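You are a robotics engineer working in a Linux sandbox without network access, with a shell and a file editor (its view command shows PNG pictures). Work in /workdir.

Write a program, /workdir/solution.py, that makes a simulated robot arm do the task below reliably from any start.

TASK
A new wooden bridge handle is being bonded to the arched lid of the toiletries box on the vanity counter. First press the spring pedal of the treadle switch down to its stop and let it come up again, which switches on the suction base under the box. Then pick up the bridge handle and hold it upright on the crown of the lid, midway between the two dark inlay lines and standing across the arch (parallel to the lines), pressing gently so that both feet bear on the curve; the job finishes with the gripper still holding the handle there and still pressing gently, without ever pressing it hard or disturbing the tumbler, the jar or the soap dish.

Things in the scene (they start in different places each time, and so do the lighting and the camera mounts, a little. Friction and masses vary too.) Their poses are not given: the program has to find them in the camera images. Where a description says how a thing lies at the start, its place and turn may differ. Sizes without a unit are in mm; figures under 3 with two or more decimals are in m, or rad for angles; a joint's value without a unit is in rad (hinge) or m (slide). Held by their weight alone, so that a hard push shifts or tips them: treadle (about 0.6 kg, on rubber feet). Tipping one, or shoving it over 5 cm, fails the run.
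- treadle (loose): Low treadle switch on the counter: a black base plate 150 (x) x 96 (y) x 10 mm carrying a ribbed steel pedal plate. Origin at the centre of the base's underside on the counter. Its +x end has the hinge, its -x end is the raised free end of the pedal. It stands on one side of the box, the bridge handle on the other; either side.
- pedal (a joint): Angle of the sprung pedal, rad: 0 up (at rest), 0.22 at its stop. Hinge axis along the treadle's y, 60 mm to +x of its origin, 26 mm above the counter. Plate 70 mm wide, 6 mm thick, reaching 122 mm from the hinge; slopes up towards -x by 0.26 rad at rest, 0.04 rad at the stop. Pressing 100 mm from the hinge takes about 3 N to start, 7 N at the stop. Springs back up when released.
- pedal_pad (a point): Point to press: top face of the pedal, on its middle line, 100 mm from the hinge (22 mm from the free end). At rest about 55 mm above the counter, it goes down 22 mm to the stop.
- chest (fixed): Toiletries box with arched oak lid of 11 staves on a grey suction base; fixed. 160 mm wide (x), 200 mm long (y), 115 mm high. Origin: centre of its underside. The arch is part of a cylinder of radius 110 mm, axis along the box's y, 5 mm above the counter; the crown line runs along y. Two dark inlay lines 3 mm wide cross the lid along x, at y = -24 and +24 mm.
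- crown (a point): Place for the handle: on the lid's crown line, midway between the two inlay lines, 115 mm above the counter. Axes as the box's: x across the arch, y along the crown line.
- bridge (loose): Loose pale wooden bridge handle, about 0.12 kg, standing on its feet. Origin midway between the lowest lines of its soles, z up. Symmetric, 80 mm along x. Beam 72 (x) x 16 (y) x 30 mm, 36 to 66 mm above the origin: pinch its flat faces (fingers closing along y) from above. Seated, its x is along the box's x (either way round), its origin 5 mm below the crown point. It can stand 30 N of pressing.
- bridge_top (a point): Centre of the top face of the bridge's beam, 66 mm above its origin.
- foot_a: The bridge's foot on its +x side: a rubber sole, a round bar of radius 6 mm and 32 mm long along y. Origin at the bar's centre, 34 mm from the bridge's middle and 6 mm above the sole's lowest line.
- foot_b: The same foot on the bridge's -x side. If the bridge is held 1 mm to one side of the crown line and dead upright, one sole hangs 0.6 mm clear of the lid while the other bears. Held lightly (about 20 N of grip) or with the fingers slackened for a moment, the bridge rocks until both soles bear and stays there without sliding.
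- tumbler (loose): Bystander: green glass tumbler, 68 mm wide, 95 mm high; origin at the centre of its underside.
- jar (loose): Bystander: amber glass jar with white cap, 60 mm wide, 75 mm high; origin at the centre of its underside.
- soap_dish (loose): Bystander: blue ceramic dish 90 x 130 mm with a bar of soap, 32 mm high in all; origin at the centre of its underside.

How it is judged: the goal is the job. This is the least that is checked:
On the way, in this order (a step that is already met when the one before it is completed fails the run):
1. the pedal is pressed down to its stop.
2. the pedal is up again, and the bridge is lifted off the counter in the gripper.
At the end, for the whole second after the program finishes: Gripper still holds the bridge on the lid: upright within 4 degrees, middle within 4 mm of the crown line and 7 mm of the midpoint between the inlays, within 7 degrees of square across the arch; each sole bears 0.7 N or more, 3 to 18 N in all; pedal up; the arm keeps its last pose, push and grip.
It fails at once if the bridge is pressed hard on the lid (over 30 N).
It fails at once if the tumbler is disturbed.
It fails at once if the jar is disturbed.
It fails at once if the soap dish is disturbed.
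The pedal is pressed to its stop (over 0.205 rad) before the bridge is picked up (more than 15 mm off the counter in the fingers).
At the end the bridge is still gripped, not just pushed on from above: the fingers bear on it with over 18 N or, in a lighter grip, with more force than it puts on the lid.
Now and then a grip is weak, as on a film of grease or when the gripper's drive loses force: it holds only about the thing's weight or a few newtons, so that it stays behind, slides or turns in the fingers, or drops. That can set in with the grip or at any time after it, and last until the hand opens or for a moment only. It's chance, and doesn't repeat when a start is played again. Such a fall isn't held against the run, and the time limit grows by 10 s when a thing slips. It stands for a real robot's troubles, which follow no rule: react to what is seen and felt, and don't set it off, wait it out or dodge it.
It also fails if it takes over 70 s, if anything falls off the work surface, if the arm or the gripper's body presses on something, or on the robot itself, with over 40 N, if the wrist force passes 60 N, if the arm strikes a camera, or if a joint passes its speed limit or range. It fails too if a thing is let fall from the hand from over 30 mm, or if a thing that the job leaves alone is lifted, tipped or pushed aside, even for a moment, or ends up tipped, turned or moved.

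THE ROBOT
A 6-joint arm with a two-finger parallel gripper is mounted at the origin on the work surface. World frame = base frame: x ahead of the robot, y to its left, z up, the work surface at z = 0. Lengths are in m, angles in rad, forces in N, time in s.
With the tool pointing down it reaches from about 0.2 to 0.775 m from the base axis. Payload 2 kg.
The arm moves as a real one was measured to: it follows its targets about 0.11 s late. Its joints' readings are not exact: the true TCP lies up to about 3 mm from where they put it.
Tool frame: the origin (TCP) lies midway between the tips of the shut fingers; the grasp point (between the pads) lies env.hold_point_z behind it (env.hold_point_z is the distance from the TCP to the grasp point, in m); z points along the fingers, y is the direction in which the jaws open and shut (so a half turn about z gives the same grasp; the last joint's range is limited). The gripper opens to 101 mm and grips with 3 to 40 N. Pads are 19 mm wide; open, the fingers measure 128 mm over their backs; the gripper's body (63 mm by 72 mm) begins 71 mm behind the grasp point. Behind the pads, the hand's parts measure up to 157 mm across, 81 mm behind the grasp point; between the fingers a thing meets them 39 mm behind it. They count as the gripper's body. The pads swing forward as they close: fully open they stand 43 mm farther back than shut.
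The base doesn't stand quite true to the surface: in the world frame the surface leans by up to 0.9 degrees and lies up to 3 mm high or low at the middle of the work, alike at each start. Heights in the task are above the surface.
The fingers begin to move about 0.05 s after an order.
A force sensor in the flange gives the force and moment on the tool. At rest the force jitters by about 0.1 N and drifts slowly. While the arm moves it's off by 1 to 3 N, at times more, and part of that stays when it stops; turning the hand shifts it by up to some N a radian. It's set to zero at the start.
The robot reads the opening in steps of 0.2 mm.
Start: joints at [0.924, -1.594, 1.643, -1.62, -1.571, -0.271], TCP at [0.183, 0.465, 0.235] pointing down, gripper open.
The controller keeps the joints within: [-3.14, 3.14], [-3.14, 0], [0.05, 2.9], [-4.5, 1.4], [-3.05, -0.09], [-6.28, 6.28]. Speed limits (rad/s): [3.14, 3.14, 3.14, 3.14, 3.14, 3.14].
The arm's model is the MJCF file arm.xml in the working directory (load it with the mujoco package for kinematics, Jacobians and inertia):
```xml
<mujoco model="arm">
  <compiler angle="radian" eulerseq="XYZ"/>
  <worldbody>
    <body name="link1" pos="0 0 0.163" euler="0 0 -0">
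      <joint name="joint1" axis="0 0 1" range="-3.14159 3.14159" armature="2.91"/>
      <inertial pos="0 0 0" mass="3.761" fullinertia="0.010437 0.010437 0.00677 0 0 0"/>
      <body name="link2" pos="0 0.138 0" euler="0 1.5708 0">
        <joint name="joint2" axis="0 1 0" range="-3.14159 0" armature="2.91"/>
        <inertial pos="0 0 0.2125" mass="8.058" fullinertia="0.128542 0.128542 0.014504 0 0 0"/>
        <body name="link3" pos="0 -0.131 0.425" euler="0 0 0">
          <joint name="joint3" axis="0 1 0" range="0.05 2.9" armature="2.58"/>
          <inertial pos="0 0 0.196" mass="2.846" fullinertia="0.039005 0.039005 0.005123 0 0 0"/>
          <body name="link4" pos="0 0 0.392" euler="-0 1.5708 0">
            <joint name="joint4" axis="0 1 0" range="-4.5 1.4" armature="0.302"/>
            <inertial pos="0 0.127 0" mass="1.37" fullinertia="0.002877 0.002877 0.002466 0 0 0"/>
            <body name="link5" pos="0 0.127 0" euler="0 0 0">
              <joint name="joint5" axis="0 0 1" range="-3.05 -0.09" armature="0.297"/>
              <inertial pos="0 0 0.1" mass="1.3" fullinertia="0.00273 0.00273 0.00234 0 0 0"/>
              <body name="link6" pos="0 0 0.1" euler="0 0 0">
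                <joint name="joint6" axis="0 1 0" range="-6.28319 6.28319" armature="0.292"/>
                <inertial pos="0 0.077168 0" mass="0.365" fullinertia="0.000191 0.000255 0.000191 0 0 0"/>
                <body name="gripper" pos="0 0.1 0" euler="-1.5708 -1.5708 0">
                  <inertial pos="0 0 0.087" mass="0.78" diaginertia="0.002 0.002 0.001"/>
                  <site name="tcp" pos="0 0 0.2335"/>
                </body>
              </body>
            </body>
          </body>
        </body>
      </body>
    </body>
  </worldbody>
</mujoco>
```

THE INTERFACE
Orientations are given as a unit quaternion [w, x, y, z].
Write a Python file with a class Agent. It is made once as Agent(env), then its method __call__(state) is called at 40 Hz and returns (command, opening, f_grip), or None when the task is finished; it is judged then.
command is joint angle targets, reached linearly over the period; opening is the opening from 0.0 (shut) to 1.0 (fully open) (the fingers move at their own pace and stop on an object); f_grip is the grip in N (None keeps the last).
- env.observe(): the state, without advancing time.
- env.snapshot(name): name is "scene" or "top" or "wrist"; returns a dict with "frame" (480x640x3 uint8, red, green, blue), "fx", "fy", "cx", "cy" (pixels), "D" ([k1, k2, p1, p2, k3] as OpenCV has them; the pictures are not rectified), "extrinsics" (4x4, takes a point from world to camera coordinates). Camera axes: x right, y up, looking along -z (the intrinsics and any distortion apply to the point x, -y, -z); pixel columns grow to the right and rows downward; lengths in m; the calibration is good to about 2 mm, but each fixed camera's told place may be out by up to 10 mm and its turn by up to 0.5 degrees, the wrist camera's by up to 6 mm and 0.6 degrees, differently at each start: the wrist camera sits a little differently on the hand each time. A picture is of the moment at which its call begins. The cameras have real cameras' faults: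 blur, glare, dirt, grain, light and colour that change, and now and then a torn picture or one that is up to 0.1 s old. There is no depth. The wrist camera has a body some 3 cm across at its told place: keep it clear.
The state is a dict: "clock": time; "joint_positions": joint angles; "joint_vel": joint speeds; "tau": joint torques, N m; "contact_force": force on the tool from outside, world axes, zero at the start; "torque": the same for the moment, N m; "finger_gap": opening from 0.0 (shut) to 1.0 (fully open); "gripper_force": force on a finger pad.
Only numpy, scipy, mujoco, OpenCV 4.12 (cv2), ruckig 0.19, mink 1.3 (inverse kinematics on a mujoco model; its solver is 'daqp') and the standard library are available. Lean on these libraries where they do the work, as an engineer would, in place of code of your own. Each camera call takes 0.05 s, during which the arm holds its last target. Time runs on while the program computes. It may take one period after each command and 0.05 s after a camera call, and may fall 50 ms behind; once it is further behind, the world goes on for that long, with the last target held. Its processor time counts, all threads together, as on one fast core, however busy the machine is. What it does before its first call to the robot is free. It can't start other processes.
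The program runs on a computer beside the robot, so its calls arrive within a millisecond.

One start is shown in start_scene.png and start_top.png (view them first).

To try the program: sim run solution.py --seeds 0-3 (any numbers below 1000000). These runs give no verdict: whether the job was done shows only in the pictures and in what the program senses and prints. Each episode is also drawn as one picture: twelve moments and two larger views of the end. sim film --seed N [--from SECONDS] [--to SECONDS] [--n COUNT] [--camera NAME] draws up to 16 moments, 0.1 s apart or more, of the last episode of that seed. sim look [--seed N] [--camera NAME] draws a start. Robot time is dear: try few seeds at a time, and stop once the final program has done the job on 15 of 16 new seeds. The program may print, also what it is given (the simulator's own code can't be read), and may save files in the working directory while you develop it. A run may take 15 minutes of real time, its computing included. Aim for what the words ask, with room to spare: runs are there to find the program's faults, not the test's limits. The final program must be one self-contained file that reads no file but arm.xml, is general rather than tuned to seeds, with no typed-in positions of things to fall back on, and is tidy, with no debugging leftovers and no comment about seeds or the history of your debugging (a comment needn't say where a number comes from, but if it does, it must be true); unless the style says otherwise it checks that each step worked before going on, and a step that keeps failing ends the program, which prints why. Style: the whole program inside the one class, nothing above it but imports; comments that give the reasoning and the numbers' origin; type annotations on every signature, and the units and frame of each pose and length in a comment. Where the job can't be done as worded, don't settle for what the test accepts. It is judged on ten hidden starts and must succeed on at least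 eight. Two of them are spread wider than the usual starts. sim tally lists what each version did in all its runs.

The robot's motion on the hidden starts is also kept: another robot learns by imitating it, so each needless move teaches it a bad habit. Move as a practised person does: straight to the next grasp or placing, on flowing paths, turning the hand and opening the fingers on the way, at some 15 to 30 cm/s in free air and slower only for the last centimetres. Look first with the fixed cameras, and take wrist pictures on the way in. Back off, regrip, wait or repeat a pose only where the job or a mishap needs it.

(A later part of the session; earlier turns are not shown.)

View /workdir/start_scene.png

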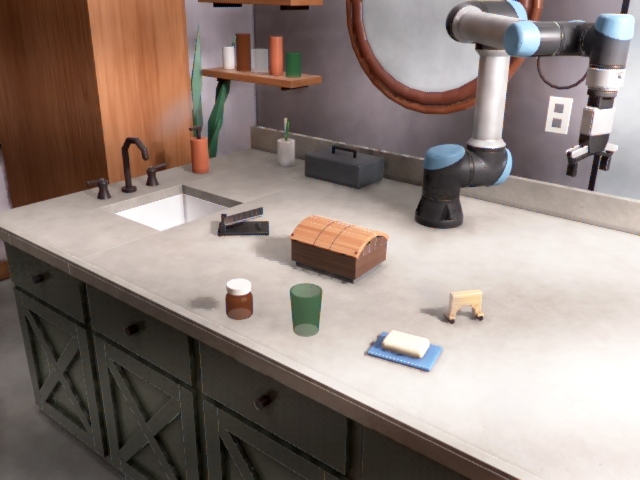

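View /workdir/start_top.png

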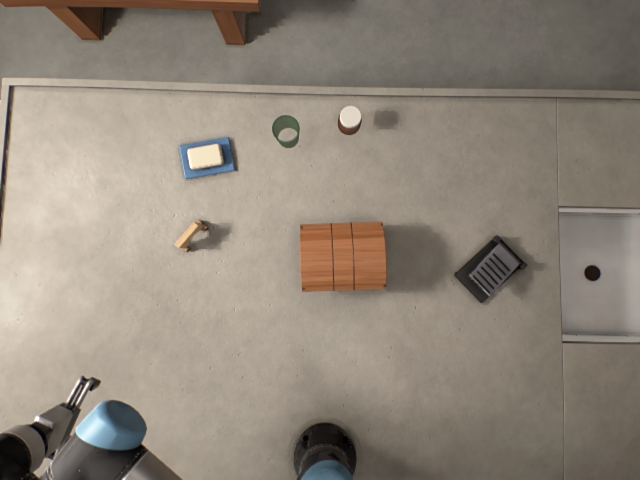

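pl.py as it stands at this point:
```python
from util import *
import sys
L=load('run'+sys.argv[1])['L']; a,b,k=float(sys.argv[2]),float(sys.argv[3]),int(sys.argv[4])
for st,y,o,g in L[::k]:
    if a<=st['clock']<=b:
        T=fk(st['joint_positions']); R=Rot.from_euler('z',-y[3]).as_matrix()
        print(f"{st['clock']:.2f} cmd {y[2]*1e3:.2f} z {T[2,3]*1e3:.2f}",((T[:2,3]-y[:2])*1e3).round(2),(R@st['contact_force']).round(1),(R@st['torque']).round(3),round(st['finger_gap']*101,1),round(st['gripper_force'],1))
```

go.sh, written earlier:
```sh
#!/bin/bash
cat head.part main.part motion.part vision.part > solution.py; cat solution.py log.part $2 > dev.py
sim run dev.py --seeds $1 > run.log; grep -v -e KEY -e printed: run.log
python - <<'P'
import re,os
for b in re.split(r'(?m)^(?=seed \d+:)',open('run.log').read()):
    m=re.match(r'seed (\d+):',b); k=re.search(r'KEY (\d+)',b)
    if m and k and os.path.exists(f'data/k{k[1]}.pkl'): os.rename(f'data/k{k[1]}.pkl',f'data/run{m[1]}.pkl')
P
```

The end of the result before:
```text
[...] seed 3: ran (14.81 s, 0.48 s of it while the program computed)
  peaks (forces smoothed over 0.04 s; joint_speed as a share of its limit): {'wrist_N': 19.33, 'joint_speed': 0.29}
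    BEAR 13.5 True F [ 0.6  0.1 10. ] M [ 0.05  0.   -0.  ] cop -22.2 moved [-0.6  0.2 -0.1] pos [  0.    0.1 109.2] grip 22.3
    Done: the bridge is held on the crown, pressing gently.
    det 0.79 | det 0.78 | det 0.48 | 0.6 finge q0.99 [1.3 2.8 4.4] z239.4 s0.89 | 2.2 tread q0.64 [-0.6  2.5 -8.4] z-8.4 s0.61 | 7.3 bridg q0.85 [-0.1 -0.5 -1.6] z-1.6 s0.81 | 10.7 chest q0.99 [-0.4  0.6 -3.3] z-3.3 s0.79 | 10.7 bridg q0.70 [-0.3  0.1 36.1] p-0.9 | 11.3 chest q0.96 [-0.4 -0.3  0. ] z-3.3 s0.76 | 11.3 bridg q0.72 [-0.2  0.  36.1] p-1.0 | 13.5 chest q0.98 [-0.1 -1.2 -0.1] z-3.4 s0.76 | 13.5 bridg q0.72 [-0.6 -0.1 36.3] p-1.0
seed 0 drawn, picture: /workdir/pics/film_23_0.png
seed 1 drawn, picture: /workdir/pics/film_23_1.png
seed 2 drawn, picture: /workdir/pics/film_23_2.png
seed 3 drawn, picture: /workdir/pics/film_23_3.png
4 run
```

```bash
cd /workdir; cat > wig.part <<'E'
    def _seated(s):
        R=Rotation.from_euler('z',-s.goal[3]).as_matrix(); g=s.goal.copy()
        def rep(t):
            w=s._wrench(6)-s.free; F,M=R@w[:3],R@w[3:]; print(t,F.round(2),M.round(3),'tau_pad',round(M[1]+.305*F[0],3),round(s.state['gripper_force'],1))
        for grip in (24,8):
            s.grip=grip
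            for _ in range(12): yield
            rep(f'grip {grip}')
            for a in (.01,.025,.04,.02,0,-.02,-.04,0):
                d=a-s.goal[4]; x=s.goal.copy(); x[4]=a; x[:2]-=.015*d*R[0,:2]
                s._stroke(x)
                for _ in range(18):
                    load=s._wrench(2)-s.free; s.goal[2]-=.0003*(10-load[2])*.025; s.goal[:2]+=.002*np.array([-load[4],load[3]])*.025
                    yield
                rep(f'{a} {((R@(s.goal-g)[:3])*1e3).round(1)}')
        return True
E
./go.sh 2-3 wig.part | cut -c1-150; python pl.py 3 11.2 13.5 2;python pl.py 3 2.2 4.6 3
```

```text
seed 2: ran (16.24 s, 0.39 s of it while the program computed)
  peaks (forces smoothed over 0.04 s; joint_speed as a share of its limit): {'wrist_N': 16.76, 'joint_speed': 0.33}
    BEAR 14.9 True F [-1.   0.1  9.8] M [0.06 0.06 0.  ] cop 28.9 moved [-0.6  0.2 -0.9] pos [ -0.    0.1 110.6] grip 22.2
    Done: the bridge is held on the crown, pressing gently.
    det 0.70 | det 0.76 | det 0.73 | 0.5 finge q0.99 [0.7 0.6 1.4] z236.4 s0.92 | 2.6 tread q0.70 [ 0.4 -2.1 -5.5] z-5.5 s0.68 | 8.1 bridg q0.67 [ 1.4
seed 3: ran (14.76 s, 0.48 s of it while the program computed)
  peaks (forces smoothed over 0.04 s; joint_speed as a share of its limit): {'wrist_N': 19.33, 'joint_speed': 0.29}
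    BEAR 13.5 True F [ 0.6  0.1 10. ] M [ 0.05  0.   -0.  ] cop -22.2 moved [-0.6  0.2 -0.1] pos [  0.    0.1 109.2] grip 22.3
    Done: the bridge is held on the crown, pressing gently.
    det 0.79 | det 0.78 | det 0.48 | 0.6 finge q0.99 [1.3 2.8 4.4] z239.4 s0.89 | 2.2 tread q0.64 [-0.6  2.5 -8.4] z-8.4 s0.61 | 7.3 bridg q0.85 [-0.1
seed 2 drawn, picture: /workdir/pics/film_25_2.png
seed 3 drawn, picture: /workdir/pics/film_25_3.png
2 run
11.23 cmd 148.93 z 154.41 [-0.25 -1.19] [-0.3 -1.9 -1.2] [-0.013 -0.005 -0.013] 15.5 20.8
11.28 cmd 148.78 z 151.61 [-0.26 -0.58] [-0.1 -2.1 -2.7] [-0.012 -0.02  -0.014] 15.5 20.8
11.33 cmd 148.52 z 150.01 [-0.18 -0.23] [ 0.2 -2.  -2. ] [-0.021 -0.013 -0.018] 15.5 20.8
11.43 cmd 147.52 z 148.85 [0.01 0.19] [ 0.1 -2.  -1.5] [-0.021 -0.006 -0.016] 15.5 20.8
11.48 cmd 146.52 z 148.50 [0.17 0.3 ] [-0.4 -2.  -1.7] [-0.025 -0.012 -0.01 ] 15.5 20.8
11.53 cmd 145.71 z 147.82 [0.11 0.17] [-0.2 -1.7 -1.3] [-0.025 -0.015 -0.021] 15.5 20.8
11.58 cmd 145.41 z 146.97 [0.02 0.1 ] [-0.2 -1.8 -1.2] [-0.037 -0.004 -0.007] 15.5 20.8
11.63 cmd 145.11 z 146.18 [-0.06  0.06] [ 0.  -2.2 -1.4] [-0.032 -0.004 -0.014] 15.5 20.8
11.68 cmd 144.81 z 145.64 [-0.08  0.04] [ 0.1 -2.  -1.7] [-0.037 -0.006 -0.014] 15.5 20.8
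11.73 cmd 144.51 z 145.25 [-0.08  0.02] [ 0.2 -2.  -1.7] [-0.032 -0.007 -0.009] 15.5 20.8
11.78 cmd 144.21 z 144.92 [-0.08  0.02] [-0.4 -2.2 -1.6] [-0.04  -0.004 -0.012] 15.5 20.8
11.83 cmd 143.91 z 144.60 [-0.08  0.02] [-0.  -2.3 -1.7] [-0.036 -0.005 -0.029] 15.5 20.8
11.88 cmd 143.61 z 144.31 [-0.07  0.02] [ 0.5 -2.  -1.4] [-0.031 -0.006 -0.017] 15.5 20.8
11.93 cmd 143.31 z 144.00 [-0.07  0.02] [ 0.7 -2.  -1.7] [-0.022 -0.023 -0.009] 15.5 20.8
11.98 cmd 143.01 z 143.70 [-0.07  0.03] [ 0.6 -1.8 -1.8] [-0.026 -0.003 -0.018] 15.5 20.8
12.03 cmd 142.71 z 143.40 [-0.07  0.02] [ 0.3 -2.1 -1.7] [-0.027 -0.022 -0.021] 15.5 20.8
12.08 cmd 142.41 z 143.10 [-0.07  0.02] [ 0.1 -2.  -1.6] [-0.033 -0.018 -0.017] 15.5 20.8
12.13 cmd 142.11 z 142.80 [-0.07  0.02] [ 0.5 -1.9 -1.5] [-0.034 -0.004 -0.015] 15.5 20.8
12.18 cmd 141.81 z 142.50 [-0.07  0.02] [ 0.1 -2.2 -1.4] [-0.031 -0.017 -0.011] 15.5 20.8
12.23 cmd 141.51 z 142.23 [-0.04  0.01] [ 0.4 -2.2  0.8] [ 0.011 -0.082 -0.02 ] 15.5 21.1
12.28 cmd 141.39 z 142.10 [ 0.11 -0.03] [-1.5 -1.5  6.2] [ 0.211  0.64  -0.025] 15.5 22.0
12.33 cmd 141.39 z 142.03 [ 0.25 -0.07] [-2.9 -1.   9.8] [ 0.364  1.16  -0.035] 15.5 22.5
12.38 cmd 141.44 z 142.01 [ 0.39 -0.1 ] [-3.4 -0.8 11.3] [ 0.409  1.298 -0.042] 15.5 22.7
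12.43 cmd 141.51 z 142.01 [ 0.5  -0.13] [-2.8 -1.  10.5] [ 0.347  1.106 -0.032] 15.5 22.7
12.48 cmd 141.55 z 142.03 [ 0.55 -0.14] [-1.6 -1.3  9.1] [ 0.238  0.727 -0.028] 15.5 22.4
12.53 cmd 141.55 z 142.05 [ 0.55 -0.14] [-0.6 -1.5  7.6] [ 0.136  0.346 -0.031] 15.5 22.2
12.58 cmd 141.52 z 142.06 [ 0.53 -0.14] [ 0.5 -1.7  6.5] [ 0.057  0.058 -0.027] 15.5 22.0
12.63 cmd 141.47 z 142.06 [ 0.5  -0.13] [ 0.9 -1.8  6.4] [ 0.006 -0.092 -0.027] 15.5 22.0
12.68 cmd 141.42 z 142.07 [ 0.49 -0.13] [ 1.  -2.   6.5] [ 0.002 -0.111 -0.028] 15.5 22.0
12.73 cmd 141.38 z 142.05 [ 0.49 -0.14] [ 0.8 -1.9  7.3] [ 0.028 -0.053 -0.023] 15.5 22.1
12.78 cmd 141.36 z 142.03 [ 0.5  -0.14] [ 0.5 -1.8  7.9] [ 0.051  0.032 -0.025] 15.5 22.2
12.83 cmd 141.36 z 142.03 [ 0.51 -0.14] [ 0.3 -1.8  8.6] [ 0.085  0.11  -0.038] 15.5 22.3
12.88 cmd 141.37 z 142.02 [ 0.53 -0.14] [ 0.3 -1.6  8.6] [ 0.08   0.142 -0.031] 15.5 22.3
12.93 cmd 141.38 z 142.02 [ 0.54 -0.15] [ 0.4 -1.6  8.6] [ 0.087  0.111 -0.025] 15.5 22.3
12.98 cmd 141.38 z 142.02 [ 0.55 -0.15] [ 0.5 -1.7  8.6] [ 0.073  0.082 -0.02 ] 15.5 22.3
13.03 cmd 141.39 z 142.02 [ 0.55 -0.15] [ 0.6 -1.8  8.3] [ 0.048  0.028 -0.02 ] 15.5 22.3
13.08 cmd 141.38 z 142.03 [ 0.55 -0.15] [ 0.6 -1.8  8.1] [ 0.037  0.    -0.029] 15.5 22.3
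13.13 cmd 141.38 z 142.03 [ 0.54 -0.15] [ 0.7 -1.9  8.2] [ 0.03  -0.024 -0.021] 15.5 22.3
13.18 cmd 141.37 z 142.03 [ 0.54 -0.15] [ 0.8 -1.8  8.3] [ 0.021 -0.028 -0.027] 15.5 22.3
13.23 cmd 141.37 z 142.03 [ 0.54 -0.15] [ 0.7 -1.8  8.1] [ 0.029 -0.016 -0.019] 15.5 22.3
13.28 cmd 141.37 z 142.03 [ 0.54 -0.15] [ 0.6 -2.   8.4] [ 0.015 -0.01  -0.008] 15.5 22.3
13.33 cmd 141.37 z 142.03 [ 0.55 -0.16] [ 0.5 -1.8  8.3] [ 0.022 -0.008 -0.019] 15.5 22.3
13.38 cmd 141.37 z 142.03 [ 0.55 -0.15] [ 0.6 -1.9  8.4] [ 0.018 -0.004 -0.016] 15.5 22.3
13.43 cmd 141.37 z 142.02 [ 0.54 -0.15] [ 1.  -1.9  8.1] [ 0.015 -0.003 -0.022] 15.5 22.3
2.21 cmd 84.75 z 86.45 [-0.14 -0.08] [ 0.2 -2.1 -0.8] [-0.026 -0.011 -0.025] -0.0 0.0
2.33 cmd 82.50 z 85.01 [ 0.79 -0.08] [ 0.3 -1.9 -0.1] [-0.027 -0.006 -0.018] -0.0 0.0
2.41 cmd 78.25 z 83.87 [ 3.77 -0.2 ] [ 0.5 -2.6  1. ] [-0.027 -0.056 -0.014] -0.0 0.0
2.48 cmd 73.75 z 80.95 [ 6.78 -0.42] [ 0.7 -2.9 -0.4] [-0.03  -0.073 -0.018] -0.0 0.0
2.56 cmd 69.25 z 76.86 [ 7.26 -0.48] [ 0.3 -2.1  0.2] [-0.036 -0.032 -0.016] -0.0 0.0
2.63 cmd 64.75 z 72.45 [ 4.73 -0.31] [ 1.2 -2.  -1.1] [-0.028  0.024 -0.02 ] -0.0 0.0
2.71 cmd 60.25 z 68.00 [ 1.78 -0.09] [ 0.2 -2.4 -0.8] [-0.026  0.055 -0.016] -0.0 0.0
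2.78 cmd 55.75 z 63.52 [0.48 0.  ] [ 0.5 -2.9 -0.2] [-0.024  0.026 -0.021] -0.0 0.0
2.86 cmd 51.25 z 59.03 [0.13 0.02] [ 0.8 -2.6 -0. ] [-0.027 -0.004 -0.016] -0.0 0.0
2.93 cmd 46.75 z 54.46 [0.41 0.24] [ 0.3 -2.3 -0.6] [-0.031 -0.005 -0.017] -0.0 0.0
3.01 cmd 42.25 z 50.09 [1.27 0.77] [-1.9 -3.7  3.7] [-0.49   0.725 -0.037] 0.0 1.7
3.08 cmd 37.75 z 45.57 [1.3 0.8] [-4.1 -4.2  4.1] [-0.767  1.129 -0.039] 0.0 2.0
3.16 cmd 33.88 z 41.06 [1.01 0.62] [-3.4 -4.3  4.8] [-0.816  1.122 -0.029] 0.0 2.4
3.23 cmd 31.54 z 36.86 [0.62 0.36] [-2.3 -5.   5.3] [-0.771  0.935 -0.035] 0.0 2.7
3.31 cmd 30.70 z 33.65 [0.31 0.15] [-1.7 -4.5  5.7] [-0.692  0.736 -0.024] 0.0 2.9
3.38 cmd 30.10 z 31.84 [0.23 0.08] [-1.6 -4.1  5.5] [-0.607  0.56  -0.027] 0.0 3.0
3.46 cmd 29.50 z 30.90 [0.22 0.07] [-1.6 -4.   5.9] [-0.641  0.585 -0.021] 0.0 3.1
3.53 cmd 28.90 z 30.23 [0.23 0.07] [-1.3 -4.   6.1] [-0.654  0.584 -0.014] 0.0 3.1
3.61 cmd 28.30 z 29.68 [0.27 0.09] [-2.8 -4.7 10.7] [-0.942  1.036 -0.035] 0.0 5.5
3.68 cmd 28.61 z 29.35 [0.3  0.11] [-4.7 -6.3 17.5] [-1.485  1.812 -0.044] 0.2 8.7
3.76 cmd 29.37 z 29.32 [0.3  0.12] [-5.3 -6.4 17.8] [-1.546  1.894 -0.043] 0.2 8.9
3.83 cmd 30.93 z 29.64 [0.25 0.09] [-3.1 -4.9 11.2] [-1.079  1.189 -0.029] 0.2 5.8
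3.91 cmd 35.91 z 30.35 [0.2  0.04] [-0.1 -2.8  5. ] [-0.414  0.171 -0.013] 0.0 2.9
3.98 cmd 45.36 z 33.21 [0.29 0.05] [ 2.3 -2.3  3.9] [ 0.046 -0.561 -0.001] 0.0 2.5
4.06 cmd 59.23 z 39.78 [0.58 0.2 ] [ 4.7 -1.2  2.5] [ 0.655 -1.293  0.018] -0.0 1.8
4.13 cmd 76.28 z 50.31 [0.38 0.18] [ 3.1 -1.1 -0.8] [ 0.38  -0.633 -0.003] -0.0 0.9
4.21 cmd 94.42 z 64.55 [-0.08  0.91] [ 2.4 -1.7 -1.3] [-0.04   0.007 -0.015] -0.0 0.0
4.28 cmd 111.53 z 81.51 [-0.36  4.41] [ 1.3 -2.  -0.5] [ 0.019  0.007 -0.012] 2.0 0.0
4.36 cmd 125.54 z 99.04 [-0.91 10.6 ] [ 0.7 -3.4 -0.6] [ 0.071  0.01  -0.018] 11.3 0.0
4.43 cmd 135.14 z 114.98 [-1.61 17.91] [-0.2 -1.2  0.9] [ 0.1    0.02  -0.005] 21.0 0.0
4.51 cmd 140.27 z 127.55 [-2.37 25.39] [ 0.3 -0.4 -0.5] [ 0.106  0.03  -0.012] 30.4 0.0
4.58 cmd 141.88 z 135.82 [-3.04 31.38] [ 0.8 -0.8  1.4] [ 0.094  0.018 -0.024] 37.7 0.0
```

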